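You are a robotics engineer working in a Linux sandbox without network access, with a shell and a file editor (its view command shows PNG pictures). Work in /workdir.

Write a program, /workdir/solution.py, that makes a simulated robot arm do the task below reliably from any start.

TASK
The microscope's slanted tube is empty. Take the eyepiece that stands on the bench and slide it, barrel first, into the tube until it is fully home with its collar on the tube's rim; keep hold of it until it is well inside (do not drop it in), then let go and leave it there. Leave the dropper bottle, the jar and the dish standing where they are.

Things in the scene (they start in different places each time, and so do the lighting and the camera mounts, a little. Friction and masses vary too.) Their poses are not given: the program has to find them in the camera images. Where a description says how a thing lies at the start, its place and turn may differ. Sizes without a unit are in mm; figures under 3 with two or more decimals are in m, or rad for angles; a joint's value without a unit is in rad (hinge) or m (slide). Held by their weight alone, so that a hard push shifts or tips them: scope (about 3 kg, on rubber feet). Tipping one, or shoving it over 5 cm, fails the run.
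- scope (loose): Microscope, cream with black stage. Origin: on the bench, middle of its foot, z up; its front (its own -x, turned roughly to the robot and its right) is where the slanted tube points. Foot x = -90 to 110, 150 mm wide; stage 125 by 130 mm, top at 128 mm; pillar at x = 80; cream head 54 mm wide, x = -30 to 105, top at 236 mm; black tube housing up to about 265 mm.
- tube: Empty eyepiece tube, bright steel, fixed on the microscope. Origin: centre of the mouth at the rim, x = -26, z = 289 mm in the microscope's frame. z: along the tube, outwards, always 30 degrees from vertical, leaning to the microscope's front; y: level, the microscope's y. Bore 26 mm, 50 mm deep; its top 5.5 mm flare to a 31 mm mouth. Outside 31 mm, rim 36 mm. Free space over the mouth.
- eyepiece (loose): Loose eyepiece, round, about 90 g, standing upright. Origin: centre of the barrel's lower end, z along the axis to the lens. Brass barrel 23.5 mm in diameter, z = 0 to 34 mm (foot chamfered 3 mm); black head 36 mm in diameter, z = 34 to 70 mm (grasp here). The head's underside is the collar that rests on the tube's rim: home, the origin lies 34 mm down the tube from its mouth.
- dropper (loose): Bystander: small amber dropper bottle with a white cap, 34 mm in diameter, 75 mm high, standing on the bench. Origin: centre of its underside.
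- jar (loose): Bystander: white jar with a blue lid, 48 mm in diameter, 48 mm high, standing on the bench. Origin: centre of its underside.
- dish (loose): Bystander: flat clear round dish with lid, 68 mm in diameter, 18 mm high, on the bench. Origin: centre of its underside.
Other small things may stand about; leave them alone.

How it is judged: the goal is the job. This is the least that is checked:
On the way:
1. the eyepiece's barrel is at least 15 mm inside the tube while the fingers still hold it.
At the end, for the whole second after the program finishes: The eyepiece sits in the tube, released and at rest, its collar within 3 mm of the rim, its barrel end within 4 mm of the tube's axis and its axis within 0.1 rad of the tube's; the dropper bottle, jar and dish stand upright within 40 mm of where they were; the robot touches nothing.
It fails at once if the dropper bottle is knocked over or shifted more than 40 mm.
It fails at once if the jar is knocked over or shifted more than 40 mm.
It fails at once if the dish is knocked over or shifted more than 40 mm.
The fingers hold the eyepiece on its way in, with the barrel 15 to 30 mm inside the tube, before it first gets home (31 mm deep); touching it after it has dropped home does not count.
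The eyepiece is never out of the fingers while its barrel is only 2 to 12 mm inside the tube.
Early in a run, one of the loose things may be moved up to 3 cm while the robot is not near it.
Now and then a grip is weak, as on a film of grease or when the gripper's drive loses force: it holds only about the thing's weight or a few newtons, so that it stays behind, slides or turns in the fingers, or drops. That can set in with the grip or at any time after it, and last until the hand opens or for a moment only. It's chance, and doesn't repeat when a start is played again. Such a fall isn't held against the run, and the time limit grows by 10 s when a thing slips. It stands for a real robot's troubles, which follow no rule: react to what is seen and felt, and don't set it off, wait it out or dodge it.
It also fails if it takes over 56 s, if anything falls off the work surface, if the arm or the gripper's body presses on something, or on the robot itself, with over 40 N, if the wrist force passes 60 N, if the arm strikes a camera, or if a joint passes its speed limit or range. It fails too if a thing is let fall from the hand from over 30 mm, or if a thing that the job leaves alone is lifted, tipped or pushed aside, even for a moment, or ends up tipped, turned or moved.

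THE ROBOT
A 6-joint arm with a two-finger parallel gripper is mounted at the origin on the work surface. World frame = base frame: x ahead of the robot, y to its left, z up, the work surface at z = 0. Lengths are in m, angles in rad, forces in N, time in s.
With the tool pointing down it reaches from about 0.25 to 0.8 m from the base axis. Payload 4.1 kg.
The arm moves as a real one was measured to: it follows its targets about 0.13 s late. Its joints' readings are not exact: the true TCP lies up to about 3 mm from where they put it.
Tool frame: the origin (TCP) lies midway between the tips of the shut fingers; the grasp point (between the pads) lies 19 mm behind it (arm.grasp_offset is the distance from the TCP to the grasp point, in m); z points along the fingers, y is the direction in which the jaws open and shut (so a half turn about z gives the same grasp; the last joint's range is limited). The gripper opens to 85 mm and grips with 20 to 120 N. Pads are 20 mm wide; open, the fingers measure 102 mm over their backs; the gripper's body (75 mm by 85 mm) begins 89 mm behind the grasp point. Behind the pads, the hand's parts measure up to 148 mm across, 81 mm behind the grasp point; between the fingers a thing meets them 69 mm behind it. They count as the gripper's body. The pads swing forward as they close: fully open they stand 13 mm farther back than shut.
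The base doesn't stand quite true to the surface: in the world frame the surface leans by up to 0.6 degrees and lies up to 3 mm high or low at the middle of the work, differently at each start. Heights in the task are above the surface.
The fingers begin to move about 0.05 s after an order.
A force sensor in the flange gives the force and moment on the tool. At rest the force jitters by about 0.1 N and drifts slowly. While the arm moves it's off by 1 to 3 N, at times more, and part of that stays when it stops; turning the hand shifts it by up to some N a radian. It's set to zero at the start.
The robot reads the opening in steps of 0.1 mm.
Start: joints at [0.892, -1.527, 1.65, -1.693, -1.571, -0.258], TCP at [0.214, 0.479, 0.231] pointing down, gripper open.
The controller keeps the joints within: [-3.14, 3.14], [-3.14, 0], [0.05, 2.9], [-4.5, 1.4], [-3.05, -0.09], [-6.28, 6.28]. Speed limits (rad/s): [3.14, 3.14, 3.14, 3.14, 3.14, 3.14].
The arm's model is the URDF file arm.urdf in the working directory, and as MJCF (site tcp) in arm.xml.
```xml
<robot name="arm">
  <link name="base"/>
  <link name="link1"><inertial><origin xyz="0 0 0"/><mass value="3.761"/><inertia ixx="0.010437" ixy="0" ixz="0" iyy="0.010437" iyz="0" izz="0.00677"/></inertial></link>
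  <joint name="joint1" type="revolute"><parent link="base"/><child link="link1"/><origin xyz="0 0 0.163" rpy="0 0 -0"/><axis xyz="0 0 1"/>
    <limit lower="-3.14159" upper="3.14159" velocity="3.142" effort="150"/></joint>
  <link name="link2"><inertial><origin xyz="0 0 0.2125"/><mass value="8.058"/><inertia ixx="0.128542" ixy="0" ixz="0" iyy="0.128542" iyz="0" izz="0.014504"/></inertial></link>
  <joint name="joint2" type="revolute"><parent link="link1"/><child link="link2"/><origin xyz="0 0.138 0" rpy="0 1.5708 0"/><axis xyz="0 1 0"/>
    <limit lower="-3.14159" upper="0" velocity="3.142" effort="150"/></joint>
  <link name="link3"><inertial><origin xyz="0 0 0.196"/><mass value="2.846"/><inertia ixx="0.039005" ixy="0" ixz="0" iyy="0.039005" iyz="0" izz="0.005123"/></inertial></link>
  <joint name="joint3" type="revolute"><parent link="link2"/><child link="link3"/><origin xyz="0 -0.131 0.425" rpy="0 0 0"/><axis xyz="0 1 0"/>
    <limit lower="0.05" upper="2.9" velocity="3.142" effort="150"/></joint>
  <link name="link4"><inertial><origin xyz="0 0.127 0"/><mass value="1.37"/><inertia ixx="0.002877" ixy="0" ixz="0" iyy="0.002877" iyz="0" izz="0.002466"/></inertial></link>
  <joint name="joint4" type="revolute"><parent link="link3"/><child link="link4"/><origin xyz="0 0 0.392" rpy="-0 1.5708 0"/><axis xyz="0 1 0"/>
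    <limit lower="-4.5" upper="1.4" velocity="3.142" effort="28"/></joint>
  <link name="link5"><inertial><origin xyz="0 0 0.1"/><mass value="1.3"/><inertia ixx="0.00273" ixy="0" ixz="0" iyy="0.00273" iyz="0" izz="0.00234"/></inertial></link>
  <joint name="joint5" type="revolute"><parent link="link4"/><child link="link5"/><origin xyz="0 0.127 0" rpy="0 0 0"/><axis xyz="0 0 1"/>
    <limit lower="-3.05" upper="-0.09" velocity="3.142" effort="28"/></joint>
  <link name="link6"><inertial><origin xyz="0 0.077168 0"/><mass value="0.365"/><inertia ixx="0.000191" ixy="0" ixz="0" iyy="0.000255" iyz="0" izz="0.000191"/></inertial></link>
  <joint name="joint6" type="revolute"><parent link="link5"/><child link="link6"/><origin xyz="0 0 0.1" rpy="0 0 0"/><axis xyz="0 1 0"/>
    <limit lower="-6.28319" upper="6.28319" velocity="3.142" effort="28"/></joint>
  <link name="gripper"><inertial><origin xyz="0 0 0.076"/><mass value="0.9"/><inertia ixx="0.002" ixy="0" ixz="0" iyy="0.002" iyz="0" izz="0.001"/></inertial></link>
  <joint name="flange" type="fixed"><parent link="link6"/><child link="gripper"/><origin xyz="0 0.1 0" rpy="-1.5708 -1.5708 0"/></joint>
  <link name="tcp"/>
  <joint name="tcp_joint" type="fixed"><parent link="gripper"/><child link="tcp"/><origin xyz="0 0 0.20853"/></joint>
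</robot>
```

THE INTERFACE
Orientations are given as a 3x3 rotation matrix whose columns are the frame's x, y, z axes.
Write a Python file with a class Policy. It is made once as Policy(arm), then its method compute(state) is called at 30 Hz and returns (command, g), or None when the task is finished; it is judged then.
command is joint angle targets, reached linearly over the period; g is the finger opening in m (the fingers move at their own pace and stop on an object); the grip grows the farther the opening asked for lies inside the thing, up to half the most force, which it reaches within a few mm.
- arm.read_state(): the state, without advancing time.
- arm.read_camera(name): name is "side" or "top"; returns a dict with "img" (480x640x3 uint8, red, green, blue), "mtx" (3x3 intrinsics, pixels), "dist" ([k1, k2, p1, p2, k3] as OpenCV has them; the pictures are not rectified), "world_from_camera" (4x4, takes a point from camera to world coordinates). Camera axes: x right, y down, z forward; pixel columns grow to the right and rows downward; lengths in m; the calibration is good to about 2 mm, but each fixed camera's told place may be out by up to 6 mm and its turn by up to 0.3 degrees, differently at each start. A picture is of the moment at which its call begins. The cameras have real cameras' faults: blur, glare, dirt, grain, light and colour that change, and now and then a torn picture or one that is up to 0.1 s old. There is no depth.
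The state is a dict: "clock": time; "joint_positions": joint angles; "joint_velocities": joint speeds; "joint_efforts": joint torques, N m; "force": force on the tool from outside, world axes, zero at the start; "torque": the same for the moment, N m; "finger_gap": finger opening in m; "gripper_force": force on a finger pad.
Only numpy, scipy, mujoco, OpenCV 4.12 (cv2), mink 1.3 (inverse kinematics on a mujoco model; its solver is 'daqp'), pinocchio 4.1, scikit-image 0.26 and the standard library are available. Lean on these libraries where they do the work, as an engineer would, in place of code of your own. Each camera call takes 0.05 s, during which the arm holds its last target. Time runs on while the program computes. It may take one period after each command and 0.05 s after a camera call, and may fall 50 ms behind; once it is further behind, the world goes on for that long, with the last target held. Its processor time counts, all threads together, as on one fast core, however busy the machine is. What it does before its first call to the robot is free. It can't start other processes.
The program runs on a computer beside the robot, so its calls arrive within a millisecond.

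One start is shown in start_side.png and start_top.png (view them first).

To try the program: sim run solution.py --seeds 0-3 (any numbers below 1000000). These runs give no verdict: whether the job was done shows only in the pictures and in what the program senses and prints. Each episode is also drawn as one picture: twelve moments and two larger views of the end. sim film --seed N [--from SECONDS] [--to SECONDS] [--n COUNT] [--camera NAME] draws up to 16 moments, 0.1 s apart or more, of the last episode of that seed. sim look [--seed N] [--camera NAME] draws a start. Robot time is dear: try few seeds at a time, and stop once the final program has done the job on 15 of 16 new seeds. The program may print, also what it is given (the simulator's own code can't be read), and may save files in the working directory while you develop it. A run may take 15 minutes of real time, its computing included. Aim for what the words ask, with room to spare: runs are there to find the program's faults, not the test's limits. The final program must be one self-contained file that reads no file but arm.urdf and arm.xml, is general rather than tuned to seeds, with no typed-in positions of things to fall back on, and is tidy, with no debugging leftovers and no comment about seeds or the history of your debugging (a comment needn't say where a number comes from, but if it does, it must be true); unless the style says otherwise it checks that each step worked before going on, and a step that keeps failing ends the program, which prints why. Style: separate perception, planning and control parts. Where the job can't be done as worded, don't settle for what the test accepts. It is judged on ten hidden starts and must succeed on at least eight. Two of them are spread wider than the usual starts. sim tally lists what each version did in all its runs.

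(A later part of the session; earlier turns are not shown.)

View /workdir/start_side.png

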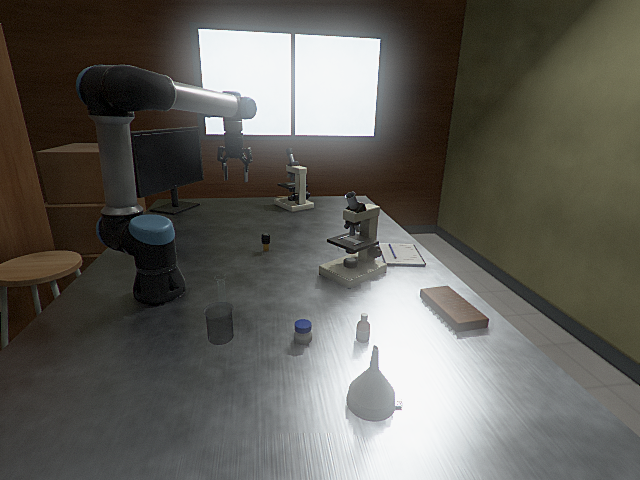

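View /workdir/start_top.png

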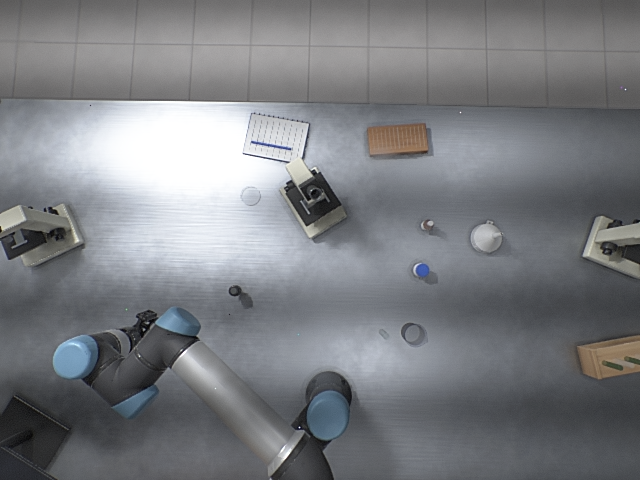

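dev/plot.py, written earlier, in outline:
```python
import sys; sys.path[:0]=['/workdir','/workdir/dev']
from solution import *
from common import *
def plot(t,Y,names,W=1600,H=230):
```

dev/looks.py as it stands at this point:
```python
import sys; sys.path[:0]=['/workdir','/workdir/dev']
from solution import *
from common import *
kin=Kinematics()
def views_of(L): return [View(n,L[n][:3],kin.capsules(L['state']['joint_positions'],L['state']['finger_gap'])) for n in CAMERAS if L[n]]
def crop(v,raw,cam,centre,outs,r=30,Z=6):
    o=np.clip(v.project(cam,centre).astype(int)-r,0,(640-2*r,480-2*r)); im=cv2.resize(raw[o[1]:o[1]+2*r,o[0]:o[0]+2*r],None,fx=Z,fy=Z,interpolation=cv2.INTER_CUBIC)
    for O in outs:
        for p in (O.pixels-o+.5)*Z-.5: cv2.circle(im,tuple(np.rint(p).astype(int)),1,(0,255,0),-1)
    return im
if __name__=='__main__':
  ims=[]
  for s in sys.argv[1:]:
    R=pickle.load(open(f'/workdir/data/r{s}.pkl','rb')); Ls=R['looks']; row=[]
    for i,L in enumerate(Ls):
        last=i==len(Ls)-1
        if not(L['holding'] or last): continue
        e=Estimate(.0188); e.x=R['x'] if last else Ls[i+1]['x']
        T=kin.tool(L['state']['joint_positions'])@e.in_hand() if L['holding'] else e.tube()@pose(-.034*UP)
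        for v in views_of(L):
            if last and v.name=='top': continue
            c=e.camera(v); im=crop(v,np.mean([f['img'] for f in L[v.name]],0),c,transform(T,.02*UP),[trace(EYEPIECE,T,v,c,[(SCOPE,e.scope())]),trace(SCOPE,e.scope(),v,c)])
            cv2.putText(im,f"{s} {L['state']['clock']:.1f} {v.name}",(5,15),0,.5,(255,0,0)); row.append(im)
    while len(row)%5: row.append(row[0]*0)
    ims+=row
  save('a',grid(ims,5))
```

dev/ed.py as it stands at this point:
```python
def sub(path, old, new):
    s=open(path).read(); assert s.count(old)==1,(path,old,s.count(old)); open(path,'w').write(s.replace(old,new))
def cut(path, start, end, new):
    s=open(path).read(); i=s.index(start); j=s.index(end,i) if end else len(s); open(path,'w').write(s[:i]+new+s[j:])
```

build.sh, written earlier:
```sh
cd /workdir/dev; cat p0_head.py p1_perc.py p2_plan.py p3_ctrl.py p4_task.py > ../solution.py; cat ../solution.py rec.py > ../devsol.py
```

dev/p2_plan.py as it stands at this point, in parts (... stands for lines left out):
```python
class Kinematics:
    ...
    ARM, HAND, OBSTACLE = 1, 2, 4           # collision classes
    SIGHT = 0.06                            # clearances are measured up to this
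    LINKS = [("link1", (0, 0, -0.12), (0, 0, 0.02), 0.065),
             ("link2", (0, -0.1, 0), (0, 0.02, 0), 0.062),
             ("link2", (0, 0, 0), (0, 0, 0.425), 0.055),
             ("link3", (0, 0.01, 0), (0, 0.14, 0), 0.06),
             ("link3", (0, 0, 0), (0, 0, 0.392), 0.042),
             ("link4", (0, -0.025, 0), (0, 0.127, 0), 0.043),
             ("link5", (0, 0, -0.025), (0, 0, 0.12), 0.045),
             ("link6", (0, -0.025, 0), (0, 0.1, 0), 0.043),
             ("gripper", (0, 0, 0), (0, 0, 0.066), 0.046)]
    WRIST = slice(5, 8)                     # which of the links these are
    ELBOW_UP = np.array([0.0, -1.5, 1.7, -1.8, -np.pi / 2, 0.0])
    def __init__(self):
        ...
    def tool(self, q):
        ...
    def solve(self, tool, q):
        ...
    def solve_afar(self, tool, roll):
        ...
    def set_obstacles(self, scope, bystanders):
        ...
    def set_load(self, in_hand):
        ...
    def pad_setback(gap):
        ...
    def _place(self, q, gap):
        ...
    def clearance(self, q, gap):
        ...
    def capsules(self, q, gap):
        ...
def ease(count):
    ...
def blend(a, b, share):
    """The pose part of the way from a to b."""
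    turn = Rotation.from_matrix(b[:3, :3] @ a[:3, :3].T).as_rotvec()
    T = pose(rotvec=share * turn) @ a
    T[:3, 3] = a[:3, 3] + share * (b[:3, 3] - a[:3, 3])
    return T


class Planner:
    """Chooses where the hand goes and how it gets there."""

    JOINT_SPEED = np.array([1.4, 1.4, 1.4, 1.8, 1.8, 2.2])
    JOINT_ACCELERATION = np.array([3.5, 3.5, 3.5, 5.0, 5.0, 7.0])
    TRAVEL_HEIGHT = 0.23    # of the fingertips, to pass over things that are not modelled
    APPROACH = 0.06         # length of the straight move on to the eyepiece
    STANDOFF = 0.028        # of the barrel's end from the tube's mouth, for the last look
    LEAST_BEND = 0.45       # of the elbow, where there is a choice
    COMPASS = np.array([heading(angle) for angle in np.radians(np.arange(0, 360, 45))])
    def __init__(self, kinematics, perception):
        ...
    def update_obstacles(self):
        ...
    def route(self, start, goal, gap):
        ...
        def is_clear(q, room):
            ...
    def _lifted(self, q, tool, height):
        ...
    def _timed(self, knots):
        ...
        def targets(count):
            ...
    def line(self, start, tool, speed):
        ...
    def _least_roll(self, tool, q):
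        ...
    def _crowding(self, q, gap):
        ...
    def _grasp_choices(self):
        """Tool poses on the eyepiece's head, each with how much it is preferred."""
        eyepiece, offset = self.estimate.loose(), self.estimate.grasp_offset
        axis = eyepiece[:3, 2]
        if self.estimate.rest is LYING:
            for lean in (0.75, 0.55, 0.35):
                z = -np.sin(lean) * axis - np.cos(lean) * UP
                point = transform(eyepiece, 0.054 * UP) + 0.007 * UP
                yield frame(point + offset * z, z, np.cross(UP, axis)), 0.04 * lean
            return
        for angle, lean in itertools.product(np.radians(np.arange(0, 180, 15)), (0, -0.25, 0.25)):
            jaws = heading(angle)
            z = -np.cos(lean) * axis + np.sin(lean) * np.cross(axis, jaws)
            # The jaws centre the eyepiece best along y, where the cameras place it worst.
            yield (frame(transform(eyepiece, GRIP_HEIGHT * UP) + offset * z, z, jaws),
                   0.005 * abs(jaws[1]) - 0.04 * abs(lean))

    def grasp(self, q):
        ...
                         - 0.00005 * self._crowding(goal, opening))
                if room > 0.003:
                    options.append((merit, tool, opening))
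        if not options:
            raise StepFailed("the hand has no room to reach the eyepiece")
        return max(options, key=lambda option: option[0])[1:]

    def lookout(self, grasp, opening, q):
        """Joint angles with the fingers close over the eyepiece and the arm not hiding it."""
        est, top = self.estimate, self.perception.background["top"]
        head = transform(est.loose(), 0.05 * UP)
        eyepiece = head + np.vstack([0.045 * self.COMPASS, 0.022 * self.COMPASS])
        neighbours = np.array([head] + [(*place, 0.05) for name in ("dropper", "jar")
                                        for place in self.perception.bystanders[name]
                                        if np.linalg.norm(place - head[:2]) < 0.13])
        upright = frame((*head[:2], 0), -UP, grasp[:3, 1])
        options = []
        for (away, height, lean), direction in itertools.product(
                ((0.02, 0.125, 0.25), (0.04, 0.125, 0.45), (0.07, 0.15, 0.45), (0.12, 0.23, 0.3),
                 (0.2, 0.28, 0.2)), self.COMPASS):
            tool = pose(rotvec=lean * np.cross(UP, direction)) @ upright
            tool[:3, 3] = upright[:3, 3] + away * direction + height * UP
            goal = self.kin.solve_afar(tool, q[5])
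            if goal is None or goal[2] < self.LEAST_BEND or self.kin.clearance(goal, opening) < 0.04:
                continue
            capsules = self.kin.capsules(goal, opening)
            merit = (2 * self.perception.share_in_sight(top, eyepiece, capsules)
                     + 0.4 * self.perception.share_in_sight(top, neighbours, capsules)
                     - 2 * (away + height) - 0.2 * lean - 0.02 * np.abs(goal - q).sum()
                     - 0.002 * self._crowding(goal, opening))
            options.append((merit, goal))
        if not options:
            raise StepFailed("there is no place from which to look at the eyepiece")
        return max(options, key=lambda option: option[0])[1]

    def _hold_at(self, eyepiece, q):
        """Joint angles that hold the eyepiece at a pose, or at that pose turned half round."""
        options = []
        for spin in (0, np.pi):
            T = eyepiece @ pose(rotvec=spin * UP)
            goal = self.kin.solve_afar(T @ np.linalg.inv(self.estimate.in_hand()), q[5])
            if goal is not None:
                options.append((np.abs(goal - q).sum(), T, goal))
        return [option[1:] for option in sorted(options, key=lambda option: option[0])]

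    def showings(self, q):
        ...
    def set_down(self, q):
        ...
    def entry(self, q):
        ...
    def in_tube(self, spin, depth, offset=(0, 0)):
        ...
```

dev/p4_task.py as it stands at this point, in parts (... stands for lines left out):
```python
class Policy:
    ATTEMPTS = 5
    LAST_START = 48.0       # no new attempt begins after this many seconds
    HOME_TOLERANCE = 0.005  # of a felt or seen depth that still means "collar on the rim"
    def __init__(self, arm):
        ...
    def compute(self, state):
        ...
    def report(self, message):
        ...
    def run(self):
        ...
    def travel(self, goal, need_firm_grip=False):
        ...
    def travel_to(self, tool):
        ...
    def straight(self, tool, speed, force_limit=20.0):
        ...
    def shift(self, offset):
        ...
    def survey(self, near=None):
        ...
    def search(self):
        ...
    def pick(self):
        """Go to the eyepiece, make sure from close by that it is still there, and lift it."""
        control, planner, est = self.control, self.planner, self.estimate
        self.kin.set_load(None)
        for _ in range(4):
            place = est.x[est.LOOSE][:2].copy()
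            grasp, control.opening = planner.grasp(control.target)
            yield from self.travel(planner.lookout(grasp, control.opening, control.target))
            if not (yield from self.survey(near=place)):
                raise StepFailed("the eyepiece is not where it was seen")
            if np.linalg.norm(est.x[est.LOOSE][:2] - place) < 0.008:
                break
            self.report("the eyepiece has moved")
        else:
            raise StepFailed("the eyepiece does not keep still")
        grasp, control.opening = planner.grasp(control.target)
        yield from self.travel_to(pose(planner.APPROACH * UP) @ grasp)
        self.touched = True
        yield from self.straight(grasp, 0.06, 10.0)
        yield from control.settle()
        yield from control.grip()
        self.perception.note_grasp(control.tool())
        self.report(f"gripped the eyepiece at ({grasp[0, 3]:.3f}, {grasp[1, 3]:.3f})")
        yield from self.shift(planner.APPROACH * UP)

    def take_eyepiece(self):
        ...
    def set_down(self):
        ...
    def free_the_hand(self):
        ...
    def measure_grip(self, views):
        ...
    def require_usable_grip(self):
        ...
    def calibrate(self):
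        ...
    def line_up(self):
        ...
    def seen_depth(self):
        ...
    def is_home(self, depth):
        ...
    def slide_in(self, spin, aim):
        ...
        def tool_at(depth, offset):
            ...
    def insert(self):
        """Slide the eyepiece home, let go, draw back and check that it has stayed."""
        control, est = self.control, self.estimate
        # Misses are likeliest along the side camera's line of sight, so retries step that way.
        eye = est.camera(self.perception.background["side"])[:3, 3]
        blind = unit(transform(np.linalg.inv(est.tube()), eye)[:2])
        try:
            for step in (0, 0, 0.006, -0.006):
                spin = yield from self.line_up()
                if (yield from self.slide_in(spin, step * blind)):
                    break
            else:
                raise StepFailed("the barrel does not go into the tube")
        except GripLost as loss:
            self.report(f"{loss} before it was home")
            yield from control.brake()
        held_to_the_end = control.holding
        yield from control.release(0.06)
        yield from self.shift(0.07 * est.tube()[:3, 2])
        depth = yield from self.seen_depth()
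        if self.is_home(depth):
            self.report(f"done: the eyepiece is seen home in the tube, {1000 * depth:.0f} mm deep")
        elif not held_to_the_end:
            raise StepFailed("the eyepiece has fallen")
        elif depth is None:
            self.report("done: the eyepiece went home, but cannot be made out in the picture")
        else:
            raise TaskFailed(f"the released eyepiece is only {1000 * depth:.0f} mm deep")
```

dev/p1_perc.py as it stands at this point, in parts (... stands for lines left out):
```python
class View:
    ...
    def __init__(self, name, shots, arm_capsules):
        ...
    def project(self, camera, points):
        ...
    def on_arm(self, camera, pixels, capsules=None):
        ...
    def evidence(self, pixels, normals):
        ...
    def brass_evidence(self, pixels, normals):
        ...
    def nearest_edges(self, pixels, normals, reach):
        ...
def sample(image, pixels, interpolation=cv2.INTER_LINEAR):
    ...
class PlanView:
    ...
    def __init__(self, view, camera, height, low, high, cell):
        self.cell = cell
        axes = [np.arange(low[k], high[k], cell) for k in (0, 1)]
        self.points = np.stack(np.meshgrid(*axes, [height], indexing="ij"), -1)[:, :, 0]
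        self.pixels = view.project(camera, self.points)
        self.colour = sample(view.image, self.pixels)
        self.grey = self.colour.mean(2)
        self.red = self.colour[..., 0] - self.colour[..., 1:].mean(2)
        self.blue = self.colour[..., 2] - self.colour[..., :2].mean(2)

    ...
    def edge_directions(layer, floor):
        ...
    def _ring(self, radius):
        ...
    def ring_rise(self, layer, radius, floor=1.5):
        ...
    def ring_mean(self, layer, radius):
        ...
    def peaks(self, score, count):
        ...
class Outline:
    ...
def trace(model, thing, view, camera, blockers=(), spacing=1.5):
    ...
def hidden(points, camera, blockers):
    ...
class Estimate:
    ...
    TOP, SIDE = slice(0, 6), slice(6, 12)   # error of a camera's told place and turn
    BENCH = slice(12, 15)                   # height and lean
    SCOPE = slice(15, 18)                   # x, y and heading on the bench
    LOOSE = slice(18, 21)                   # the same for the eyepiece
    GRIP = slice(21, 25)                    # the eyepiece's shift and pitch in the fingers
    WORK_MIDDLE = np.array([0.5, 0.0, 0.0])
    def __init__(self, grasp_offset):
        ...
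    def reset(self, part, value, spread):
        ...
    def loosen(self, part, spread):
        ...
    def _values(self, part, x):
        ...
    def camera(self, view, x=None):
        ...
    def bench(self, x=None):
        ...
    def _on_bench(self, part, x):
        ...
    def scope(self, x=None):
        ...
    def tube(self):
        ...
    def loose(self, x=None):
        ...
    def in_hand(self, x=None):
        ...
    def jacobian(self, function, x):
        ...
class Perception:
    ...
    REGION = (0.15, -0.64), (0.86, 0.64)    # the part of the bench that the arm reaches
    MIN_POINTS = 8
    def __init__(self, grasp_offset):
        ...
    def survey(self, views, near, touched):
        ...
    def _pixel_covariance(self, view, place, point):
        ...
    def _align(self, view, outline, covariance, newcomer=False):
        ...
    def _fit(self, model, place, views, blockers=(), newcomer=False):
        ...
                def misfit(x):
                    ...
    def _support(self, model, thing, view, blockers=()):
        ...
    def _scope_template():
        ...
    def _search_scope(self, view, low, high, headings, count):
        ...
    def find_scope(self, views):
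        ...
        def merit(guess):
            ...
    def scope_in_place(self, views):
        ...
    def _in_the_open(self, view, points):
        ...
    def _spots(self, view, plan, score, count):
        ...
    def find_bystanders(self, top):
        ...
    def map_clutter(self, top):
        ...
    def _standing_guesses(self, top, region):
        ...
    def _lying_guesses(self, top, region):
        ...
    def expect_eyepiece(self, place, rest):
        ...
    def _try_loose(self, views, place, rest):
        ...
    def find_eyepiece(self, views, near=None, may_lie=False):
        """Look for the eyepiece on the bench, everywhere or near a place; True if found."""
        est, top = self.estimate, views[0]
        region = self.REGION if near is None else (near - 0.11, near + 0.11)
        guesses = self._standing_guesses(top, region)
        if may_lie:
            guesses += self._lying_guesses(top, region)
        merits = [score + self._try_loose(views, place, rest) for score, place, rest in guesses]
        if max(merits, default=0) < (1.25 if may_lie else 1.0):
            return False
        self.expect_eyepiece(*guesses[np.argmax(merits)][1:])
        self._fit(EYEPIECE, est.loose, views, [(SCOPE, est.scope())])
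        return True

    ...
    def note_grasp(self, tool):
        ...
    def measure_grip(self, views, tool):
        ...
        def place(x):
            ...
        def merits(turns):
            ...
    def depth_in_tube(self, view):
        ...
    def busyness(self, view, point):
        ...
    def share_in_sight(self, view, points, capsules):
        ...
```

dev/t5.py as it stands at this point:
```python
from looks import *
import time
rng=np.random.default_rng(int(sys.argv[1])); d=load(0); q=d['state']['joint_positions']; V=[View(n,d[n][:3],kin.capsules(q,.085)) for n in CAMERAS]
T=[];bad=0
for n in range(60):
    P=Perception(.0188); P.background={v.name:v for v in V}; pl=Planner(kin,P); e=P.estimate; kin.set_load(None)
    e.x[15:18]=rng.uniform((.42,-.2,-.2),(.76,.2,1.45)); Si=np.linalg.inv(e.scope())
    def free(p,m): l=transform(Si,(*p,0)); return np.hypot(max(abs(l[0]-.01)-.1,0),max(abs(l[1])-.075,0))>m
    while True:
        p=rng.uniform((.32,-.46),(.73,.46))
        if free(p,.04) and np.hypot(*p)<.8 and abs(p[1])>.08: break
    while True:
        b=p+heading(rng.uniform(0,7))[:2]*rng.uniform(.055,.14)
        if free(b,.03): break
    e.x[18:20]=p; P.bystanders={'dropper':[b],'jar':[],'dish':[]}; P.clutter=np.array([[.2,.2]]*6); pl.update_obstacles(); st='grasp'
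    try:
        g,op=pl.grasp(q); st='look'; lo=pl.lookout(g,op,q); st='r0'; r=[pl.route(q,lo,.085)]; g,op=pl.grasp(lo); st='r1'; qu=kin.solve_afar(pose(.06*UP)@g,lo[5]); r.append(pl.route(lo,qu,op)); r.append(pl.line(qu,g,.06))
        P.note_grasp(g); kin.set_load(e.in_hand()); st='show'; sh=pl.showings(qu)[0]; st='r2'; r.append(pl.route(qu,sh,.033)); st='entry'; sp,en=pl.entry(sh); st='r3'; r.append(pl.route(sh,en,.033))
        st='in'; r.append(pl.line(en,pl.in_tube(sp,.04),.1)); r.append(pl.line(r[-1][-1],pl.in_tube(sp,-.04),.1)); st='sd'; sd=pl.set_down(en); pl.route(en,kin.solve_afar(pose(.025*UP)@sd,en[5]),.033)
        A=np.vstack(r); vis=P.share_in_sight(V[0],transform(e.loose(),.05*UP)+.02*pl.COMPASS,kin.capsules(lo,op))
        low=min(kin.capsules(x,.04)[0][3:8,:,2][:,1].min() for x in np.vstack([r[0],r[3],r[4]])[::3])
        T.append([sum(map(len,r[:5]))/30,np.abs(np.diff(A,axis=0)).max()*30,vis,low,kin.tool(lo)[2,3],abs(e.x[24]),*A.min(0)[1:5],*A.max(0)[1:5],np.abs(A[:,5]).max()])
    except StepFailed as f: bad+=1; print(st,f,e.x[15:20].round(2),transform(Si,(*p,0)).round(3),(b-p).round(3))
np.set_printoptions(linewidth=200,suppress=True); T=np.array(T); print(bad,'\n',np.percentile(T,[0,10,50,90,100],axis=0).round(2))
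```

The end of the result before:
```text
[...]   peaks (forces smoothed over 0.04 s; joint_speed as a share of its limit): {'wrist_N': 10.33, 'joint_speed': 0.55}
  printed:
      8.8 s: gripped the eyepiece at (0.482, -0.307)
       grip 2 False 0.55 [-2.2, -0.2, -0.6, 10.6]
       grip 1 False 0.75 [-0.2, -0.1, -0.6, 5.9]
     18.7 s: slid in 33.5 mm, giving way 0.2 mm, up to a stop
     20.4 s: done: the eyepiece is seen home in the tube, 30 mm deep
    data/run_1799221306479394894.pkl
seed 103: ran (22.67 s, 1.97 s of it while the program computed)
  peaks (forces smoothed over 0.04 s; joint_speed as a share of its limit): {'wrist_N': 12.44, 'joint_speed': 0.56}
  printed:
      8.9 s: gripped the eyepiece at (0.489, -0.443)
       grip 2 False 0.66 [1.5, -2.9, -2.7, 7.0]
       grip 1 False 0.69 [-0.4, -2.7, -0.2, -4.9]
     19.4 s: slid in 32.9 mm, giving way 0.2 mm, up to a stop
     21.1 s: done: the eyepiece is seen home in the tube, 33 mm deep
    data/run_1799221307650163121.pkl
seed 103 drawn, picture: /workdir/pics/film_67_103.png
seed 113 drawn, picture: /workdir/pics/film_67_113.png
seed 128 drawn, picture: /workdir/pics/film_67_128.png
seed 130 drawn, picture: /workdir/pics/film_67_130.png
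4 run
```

```bash
cd /workdir; sim film --seed 128 --from 1.5 --to 7.5 --n 16 --camera top; cd dev; python - <<'E'
from plot import *
from looks import *
R,L,g,e,T,C=series(128); t=g('clock')
for k in range(0,230,8): print(round(t[k],2),T[k,:3,3].round(3),round(g('finger_gap')[k],4),round(g('gripper_force')[k],1),g('force')[k].round(1))
ims=[]
for i,Lk in enumerate(R['looks'][:6]):
    print(Lk['state']['clock'],Lk['x'][15:20].round(4))
    for v in views_of(Lk): ims.append(crop(v,np.mean([f['img'] for f in Lk[v.name]],0),e.camera(v),np.array([.63,.27,.04]),[],r=40,Z=4))
save('a',grid(ims[0::2]+ims[1::2],6))
E
```

View /workdir/pics/a.png

```text
picture: /workdir/pics/part_0_128.png
Traceback (most recent call last):
  File "<stdin>", line 2, in <module>
  File "/workdir/dev/looks.py", line 4, in <module>
    kin=Kinematics()
  File "/workdir/solution.py", line 762, in __init__
    spec = mujoco.MjSpec.from_file("arm.xml")
ValueError: ParseXML: Error opening file 'arm.xml'
```

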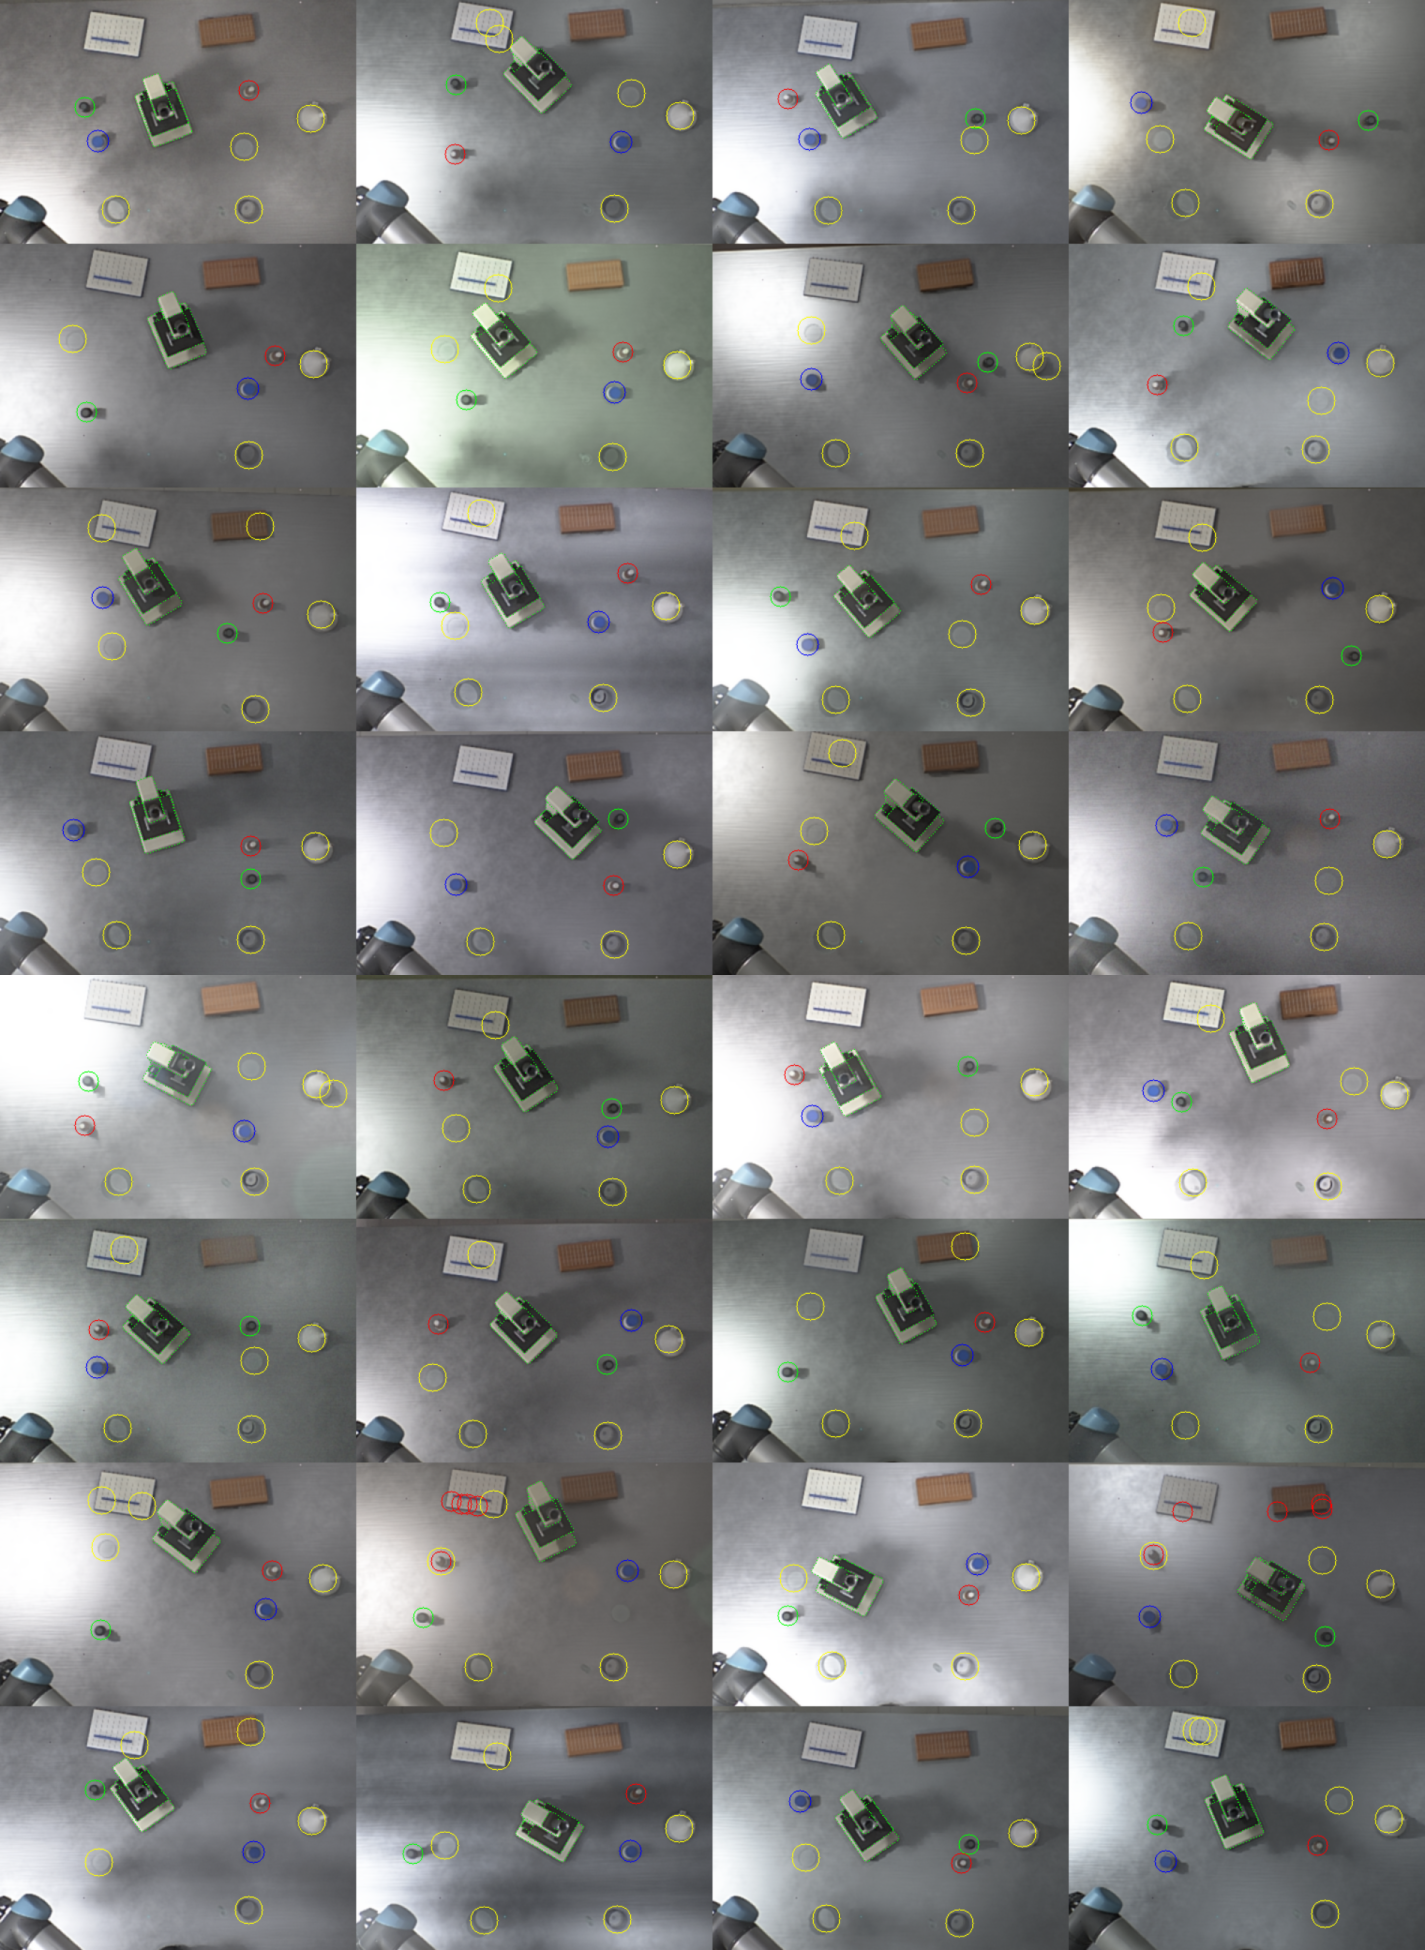

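```bash
cd /workdir; PYTHONPATH=dev python - <<'E'
from plot import *
from looks import *
R,L,g,e,T,C=series(128); t=g('clock')
for k in range(0,170,8): print(round(t[k],2),T[k,:3,3].round(3),round(g('finger_gap')[k],4),round(g('gripper_force')[k],1),g('force')[k].round(1))
ims=[]
for i,Lk in enumerate(R['looks'][:6]):
    print(Lk['state']['clock'],Lk['x'][15:20].round(4))
    for v in views_of(Lk): ims.append(crop(v,np.mean([f['img'] for f in Lk[v.name]],0),e.camera(v),np.array([.63,.27,.04]),[],r=40,Z=4))
save('c',grid(ims[0::2]+ims[1::2],6))
E
```

View /workdir/pics/c.png

```text
Traceback (most recent call last):
  File "<stdin>", line 1, in <module>
  File "/workdir/dev/plot.py", line 2, in <module>
    from solution import *
  File "/workdir/solution.py", line 16, in <module>
    import cv2
ModuleNotFoundError: No module named 'cv2'
```

```text
The path /workdir/pics/c.png does not exist. Please provide a valid path.
```

```bash
cd /workdir; cat > dev/t8.py <<'E'
from plot import *
from looks import *
R,L,g,e,T,C=series(128); t=g('clock')
for k in range(0,170,8): print(round(t[k],2),T[k,:3,3].round(3),round(g('finger_gap')[k],4),round(g('gripper_force')[k],1),g('force')[k].round(1))
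ims=[]
for i,Lk in enumerate(R['looks'][:6]):
    print(Lk['state']['clock'],Lk['x'][15:20].round(4))
    for v in views_of(Lk): ims.append(crop(v,np.mean([f['img'] for f in Lk[v.name]],0),e.camera(v),np.array([.63,.27,.04]),[],r=40,Z=4))
save('c',grid(ims[0::2]+ims[1::2],6))
E
python dev/t8.py
```

View /workdir/pics/c.png

View /workdir/pics/part_0_128.png

```text
0.0 [0.214 0.479 0.231] 0.0854 0.0 [0. 0. 0.]
1.62 [0.214 0.479 0.231] 0.0749 0.0 [-0.3 -0.3 -0.7]
1.88 [0.256 0.474 0.238] 0.074 0.0 [-3.1  0.5  1.1]
2.15 [0.434 0.419 0.226] 0.074 0.0 [-2.   2.2  0.5]
2.42 [0.581 0.322 0.168] 0.074 0.0 [ 2.9 -2.6 -1.1]
2.68 [0.598 0.3   0.127] 0.074 0.0 [-0.1 -1.2 -1.6]
2.95 [0.598 0.3   0.125] 0.074 0.0 [ 0.2 -1.4 -0.2]
3.99 [0.601 0.298 0.122] 0.074 0.0 [-1.  -0.7 -0.9]
4.26 [0.618 0.282 0.106] 0.074 0.0 [ 0.2 -0.5 -1.1]
4.53 [0.626 0.268 0.099] 0.074 0.0 [-0.3 -0.8 -1. ]
4.79 [0.626 0.267 0.096] 0.074 0.0 [-1.7 -0.  -1. ]
5.06 [0.626 0.267 0.076] 0.074 0.0 [-0.1 -0.5 -0.4]
5.32 [0.625 0.267 0.05 ] 0.074 0.0 [-0.6  0.  -0.8]
5.59 [0.625 0.267 0.039] 0.074 0.0 [-0.9 -0.6 -0.2]
5.86 [0.625 0.267 0.039] 0.0694 0.0 [-0.9 -0.4 -0.2]
6.12 [0.626 0.267 0.039] 0.0551 0.2 [-0.4 -0.2  0.1]
6.39 [0.626 0.267 0.039] 0.0408 0.2 [-0.6 -0.5 -0. ]
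6.66 [0.626 0.267 0.039] 0.0265 0.2 [-0.5 -0.3 -0.4]
6.92 [0.625 0.267 0.039] 0.024 0.1 [-0.8 -0.5 -0.4]
7.19 [0.625 0.267 0.039] 0.0287 0.0 [-1.  -0.4 -0.3]
7.46 [0.625 0.267 0.039] 0.0389 0.0 [-0.9 -0.5 -0.1]
7.72 [0.625 0.267 0.039] 0.0597 0.0 [-0.9 -0.4 -0.4]
0.1333 [0. 0. 0. 0. 0.]
2.95 [0.5951 0.0985 0.626  0.6266 0.2718]
8.8917 [0.595  0.0985 0.626  0.6266 0.2717]
11.825 [ 0.595   0.0985  0.626   0.585  -0.022 ]
15.05 [0.5949 0.0985 0.6261 0.6165 0.242 ]
21.3583 [0.5949 0.0986 0.6261 0.6166 0.2417]
```

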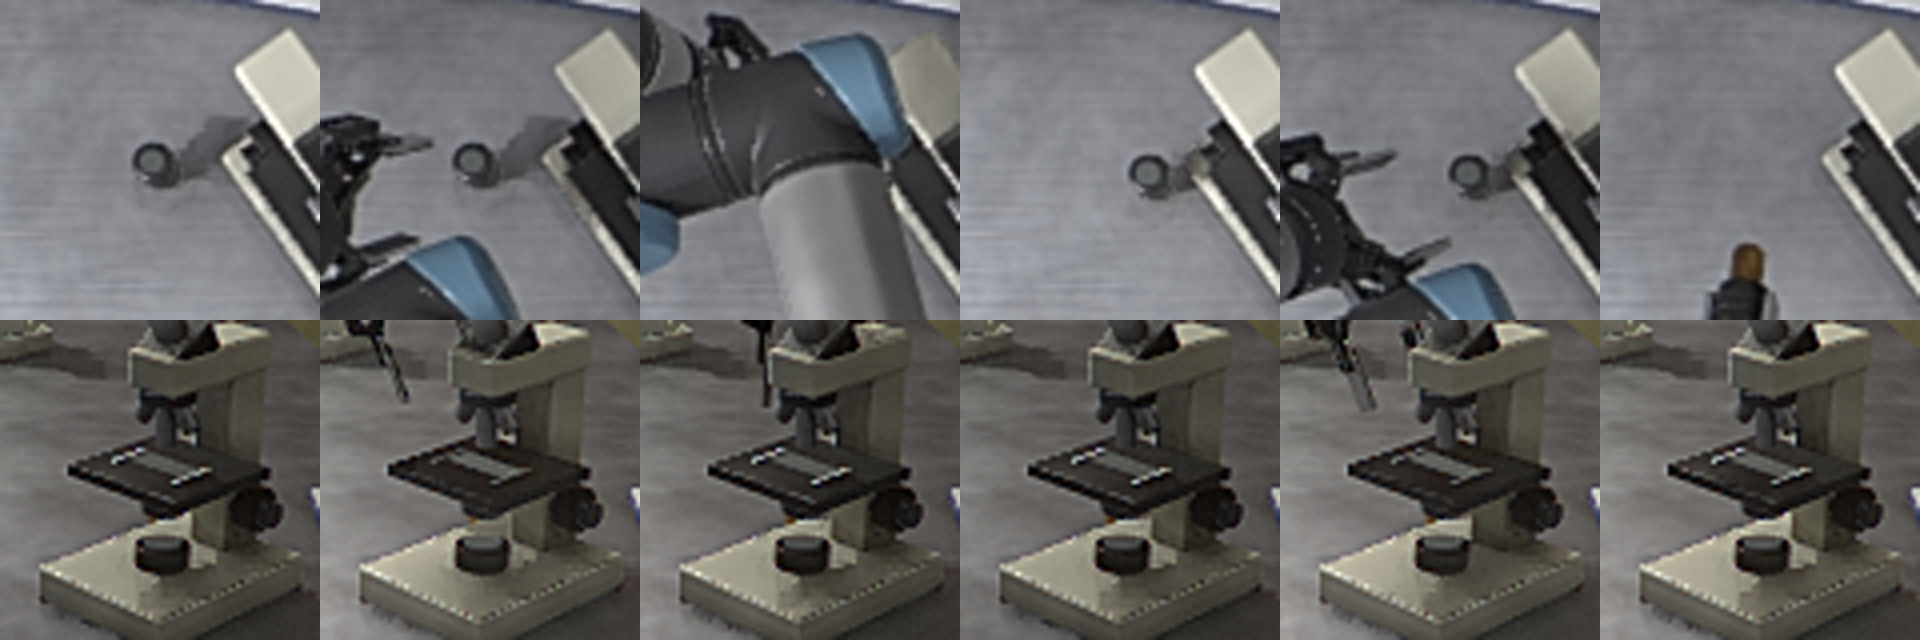

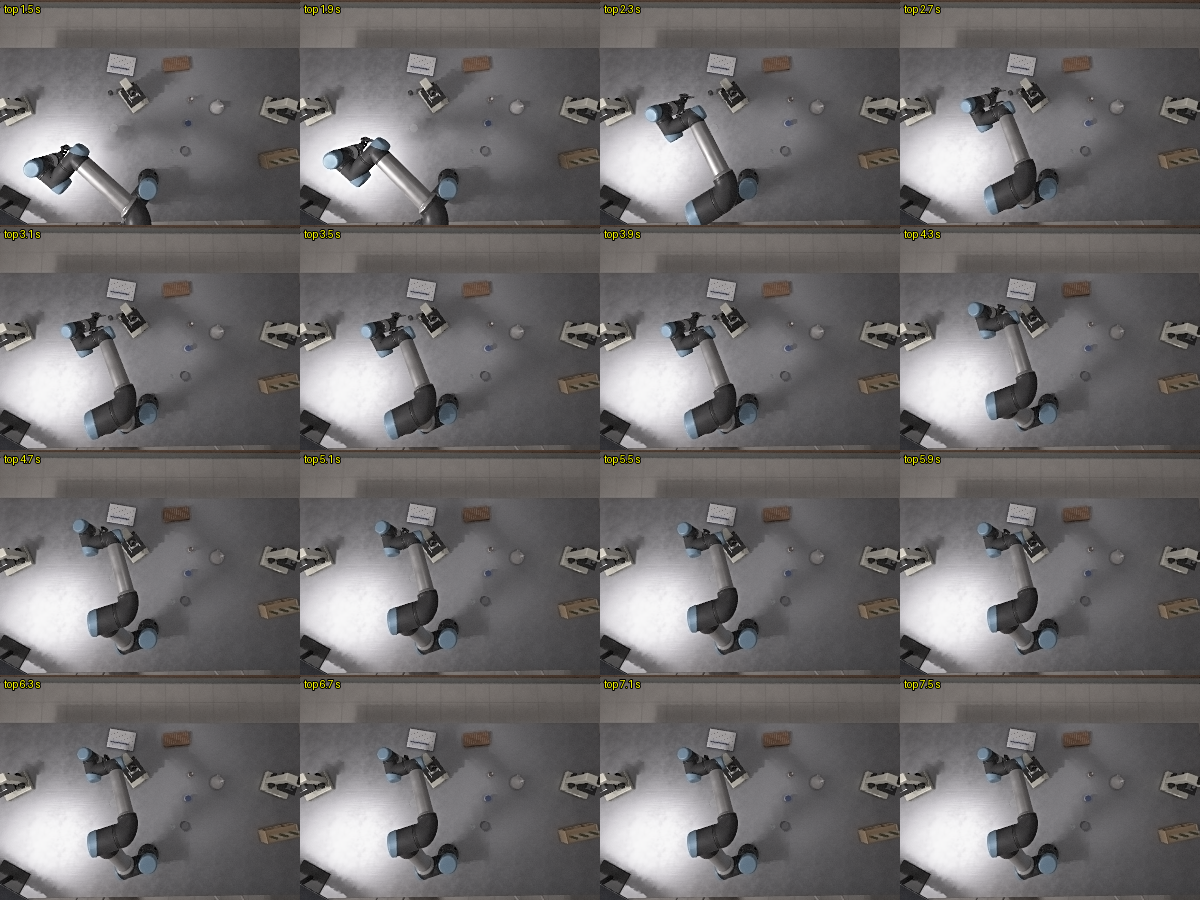

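```bash
cd /workdir; sim film --seed 128 --from 3.0 --to 4.5 --n 16 --camera top; python - <<'E'
import cv2,glob,os,numpy as np
f=max(glob.glob('pics/part_*128.png'),key=os.path.getmtime); im=cv2.imread(f); h,w=im.shape[0]//4,im.shape[1]//4
T=[cv2.resize(im[i*h:(i+1)*h,j*w:(j+1)*w][70:120,85:145],None,fx=7,fy=7,interpolation=cv2.INTER_CUBIC) for i in range(4) for j in range(4)]
for k,t in enumerate(T): cv2.putText(t,f'{3+k*.1:.1f}',(5,20),0,.7,(0,0,255))
cv2.imwrite('pics/c.png',np.vstack([np.hstack(T[i:i+4]) for i in range(0,16,4)]))
E
```

View /workdir/pics/c.png

```text
picture: /workdir/pics/part_1_128.png
```

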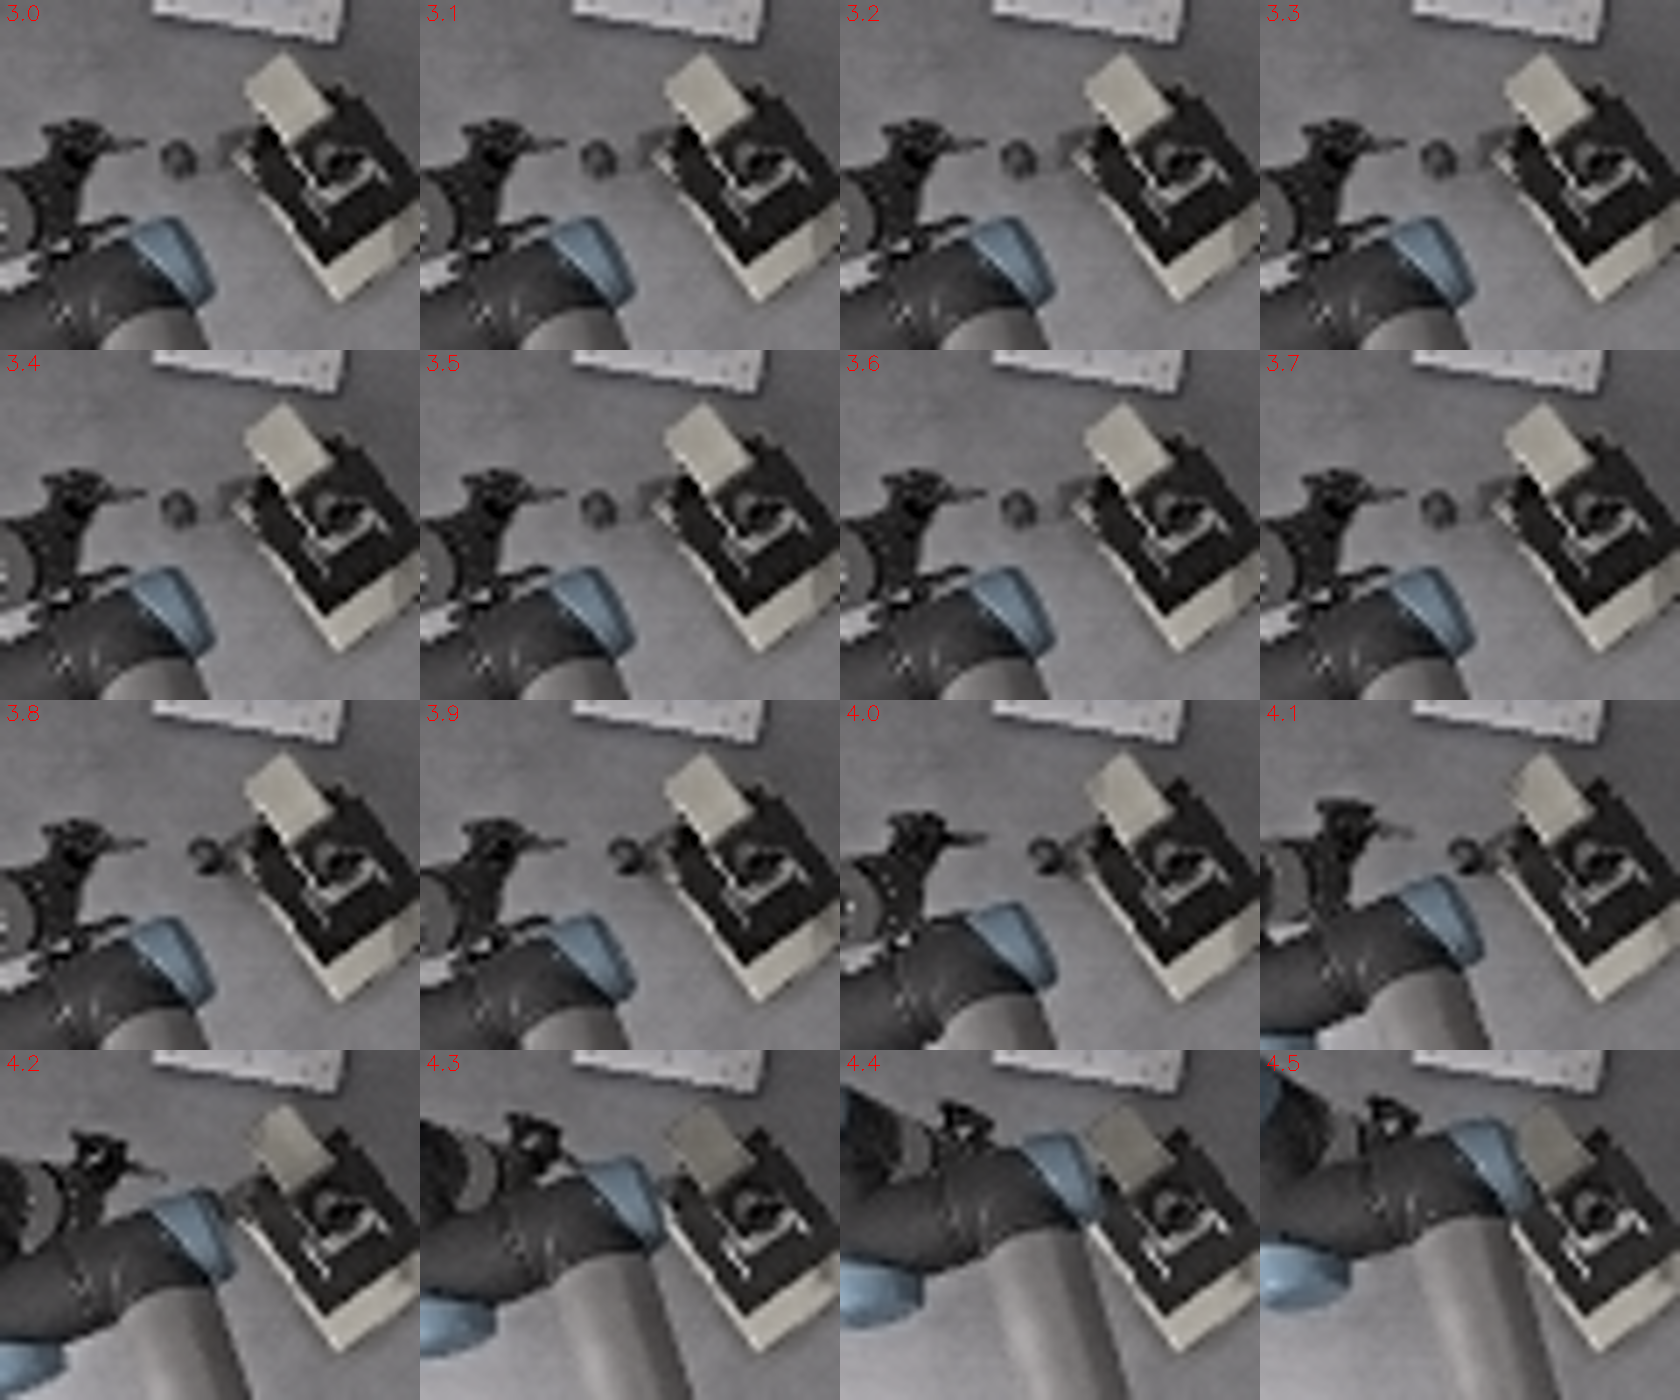

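```bash
cd /workdir/dev; python - <<'E'
from ed import *
p='p2_plan.py'
cut(p,'    def lookout(','    def _hold_at','''    def lookout(self, grasp, opening, q, close):
        """Joint angles with the fingers over the eyepiece and the arm not hiding it.

        The closer the hand, the less time the eyepiece has to move before it is gripped.
        """
        perception, top = self.perception, self.perception.background["top"]
        head = transform(self.estimate.loose(), 0.055 * UP)
        neighbours = [(*place, 0.05) for name in ("dropper", "jar")
                      for place in perception.bystanders[name] if np.linalg.norm(place - head[:2]) < 0.13]
        sights = [(head + 0.023 * self.COMPASS, 2.0), (np.array([head, *neighbours]), 0.3),
                  (head + 0.05 * self.COMPASS, 0.3 if close else 2.0)]
        upright = frame((*head[:2], 0), -UP, grasp[:3, 1])
        # Each stance: distance to one side, height of the lowest fingertip corner, lean.
        stances = [(0.07, 0.15, 0.45), (0.12, 0.23, 0.3), (0.2, 0.28, 0.2)]
        if close:
            stances += [(0, 0.092, 0.3), (0.01, 0.092, 0.5), (0.03, 0.092, 0.5), (0.05, 0.11, 0.5)]
        corners = np.array(list(itertools.product((-0.01, 0.01), (-0.046, 0.046),
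                                                  [-self.kin.pad_setback(opening)])))
        options = []
        for (away, height, lean), direction in itertools.product(stances, self.COMPASS):
            tool = pose(rotvec=lean * np.cross(UP, direction)) @ upright
            offset = away * direction + (height - (corners @ tool[2, :3]).min()) * UP
            tool[:3, 3] = upright[:3, 3] + offset
            goal = self.kin.solve_afar(tool, q[5])
            if goal is None or goal[2] < self.LEAST_BEND or self.kin.clearance(goal, opening) < 0.036:
                continue
            capsules = self.kin.capsules(goal, opening)
            merit = (sum(weight * perception.share_in_sight(top, points, capsules)
                         for points, weight in sights)
                     - 8 * np.linalg.norm(offset) * (1 if close else 0.3) - 0.1 * lean
                     - 0.02 * np.abs(goal - q).sum() - 0.002 * self._crowding(goal, opening))
            options.append((merit, goal))
        if not options:
            raise StepFailed("there is no place from which to look at the eyepiece")
        return max(options, key=lambda option: option[0])[1]

''')
sub(p,'APPROACH = 0.06 ','APPROACH = 0.055')
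sub(p,'''            for lean in (0.75, 0.55, 0.35):''','''            for lean in (0.75, 0.55, 0.35):''')
p='p4_task.py'
cut(p,'    def pick(','        grasp, control.opening = planner.grasp(control.target)\n        yield from self.travel_to','''    def approach(self):
        """Bring the hand over the eyepiece and make sure from there that it is still in place."""
        control, planner, est = self.control, self.planner, self.estimate
        close = est.rest is STANDING
        for _ in range(5):
            place = est.x[est.LOOSE][:2].copy()
            self.kin.set_load(None)
            grasp, control.opening = planner.grasp(control.target)
            yield from self.travel(planner.lookout(grasp, control.opening, control.target, close))
            if not (yield from self.survey(near=place)):
                if not close:
                    raise StepFailed("the eyepiece is not where it was seen")
                close = False
            elif np.linalg.norm(est.x[est.LOOSE][:2] - place) > 0.008:
                self.report("the eyepiece has moved")
            else:
                return
        raise StepFailed("the eyepiece does not keep still")

    def pick(self):
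        control, planner = self.control, self.planner
        yield from self.approach()
''')
sub(p,'yield from self.shift(0.07 * est','yield from self.shift(0.085 * est')
sub(p,'self.straight(grasp, 0.06, 10.0)','self.straight(grasp, 0.045, 8.0)')
p='p1_perc.py'
sub(p,'''        merits = [score + self._try_loose(views, place, rest) for score, place, rest in guesses]
        if max(merits, default=0) < (1.25 if may_lie else 1.0):
''','''        last = est.x[est.LOOSE].copy(), est.rest
        merits = [score + self._try_loose(views, place, rest) for score, place, rest in guesses]
        if max(merits, default=0) < (1.25 if may_lie else 1.0):
            self.expect_eyepiece(*last)
''')
sub(p,'        self.pixels = view.project(camera, self.points)\n        self.colour = sample(view.image, self.pixels)\n','        self.colour = sample(view.image, view.project(camera, self.points))\n')
sub('t5.py','pl.lookout(g,op,q)','pl.lookout(g,op,q,True)')
sub('t5.py','kin.tool(lo)[2,3],abs','np.linalg.norm(kin.tool(lo)[:3,3]-e.loose()[:3,3]),abs')
sub('t5.py','pose(.06*UP)','pose(.055*UP)')
sub('t5.py','.round(2))\nE' if 0 else 'axis=0).round(2)','axis=0).round(3)[:,:6]')
E
sh build.sh; cd ..; for i in 1 2 3 4; do python dev/t5.py $i > dev/o$i.txt 2>&1 & done; wait; cat dev/o[1-4].txt
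```

```text
0 
 [[6.067 3.501 1.    0.268 0.086 0.   ]
 [6.633 3.549 1.    0.272 0.089 0.   ]
 [7.75  3.967 1.    0.317 0.094 0.   ]
 [8.767 4.786 1.    0.348 0.107 0.   ]
 [9.333 5.831 1.    0.386 0.134 0.25 ]]
0 
 [[ 5.9    3.5    1.     0.268  0.086  0.   ]
 [ 6.97   3.516  1.     0.274  0.088  0.   ]
 [ 7.767  4.04   1.     0.318  0.093  0.   ]
 [ 8.54   4.787  1.     0.348  0.107  0.   ]
 [10.     5.713  1.     0.354  0.127  0.25 ]]
0 
 [[ 6.067  3.499  1.     0.268  0.089  0.   ]
 [ 6.49   3.531  1.     0.274  0.089  0.   ]
 [ 7.7    4.047  1.     0.317  0.093  0.   ]
 [ 8.817  5.102  1.     0.351  0.107  0.   ]
 [10.067  5.785  1.     0.396  0.133  0.25 ]]
entry the arm cannot line the eyepiece up with the tube [ 0.73 -0.2   1.37  0.57 -0.22] [-0.056  0.155  0.   ] [0.038 0.084]
1 
 [[ 6.033  3.5    1.     0.268  0.086  0.   ]
 [ 6.693  3.543  1.     0.295  0.089  0.   ]
 [ 7.5    3.785  1.     0.317  0.093  0.   ]
 [ 8.913  5.14   1.     0.348  0.107  0.   ]
 [10.2    5.707  1.     0.391  0.13   0.25 ]]
```

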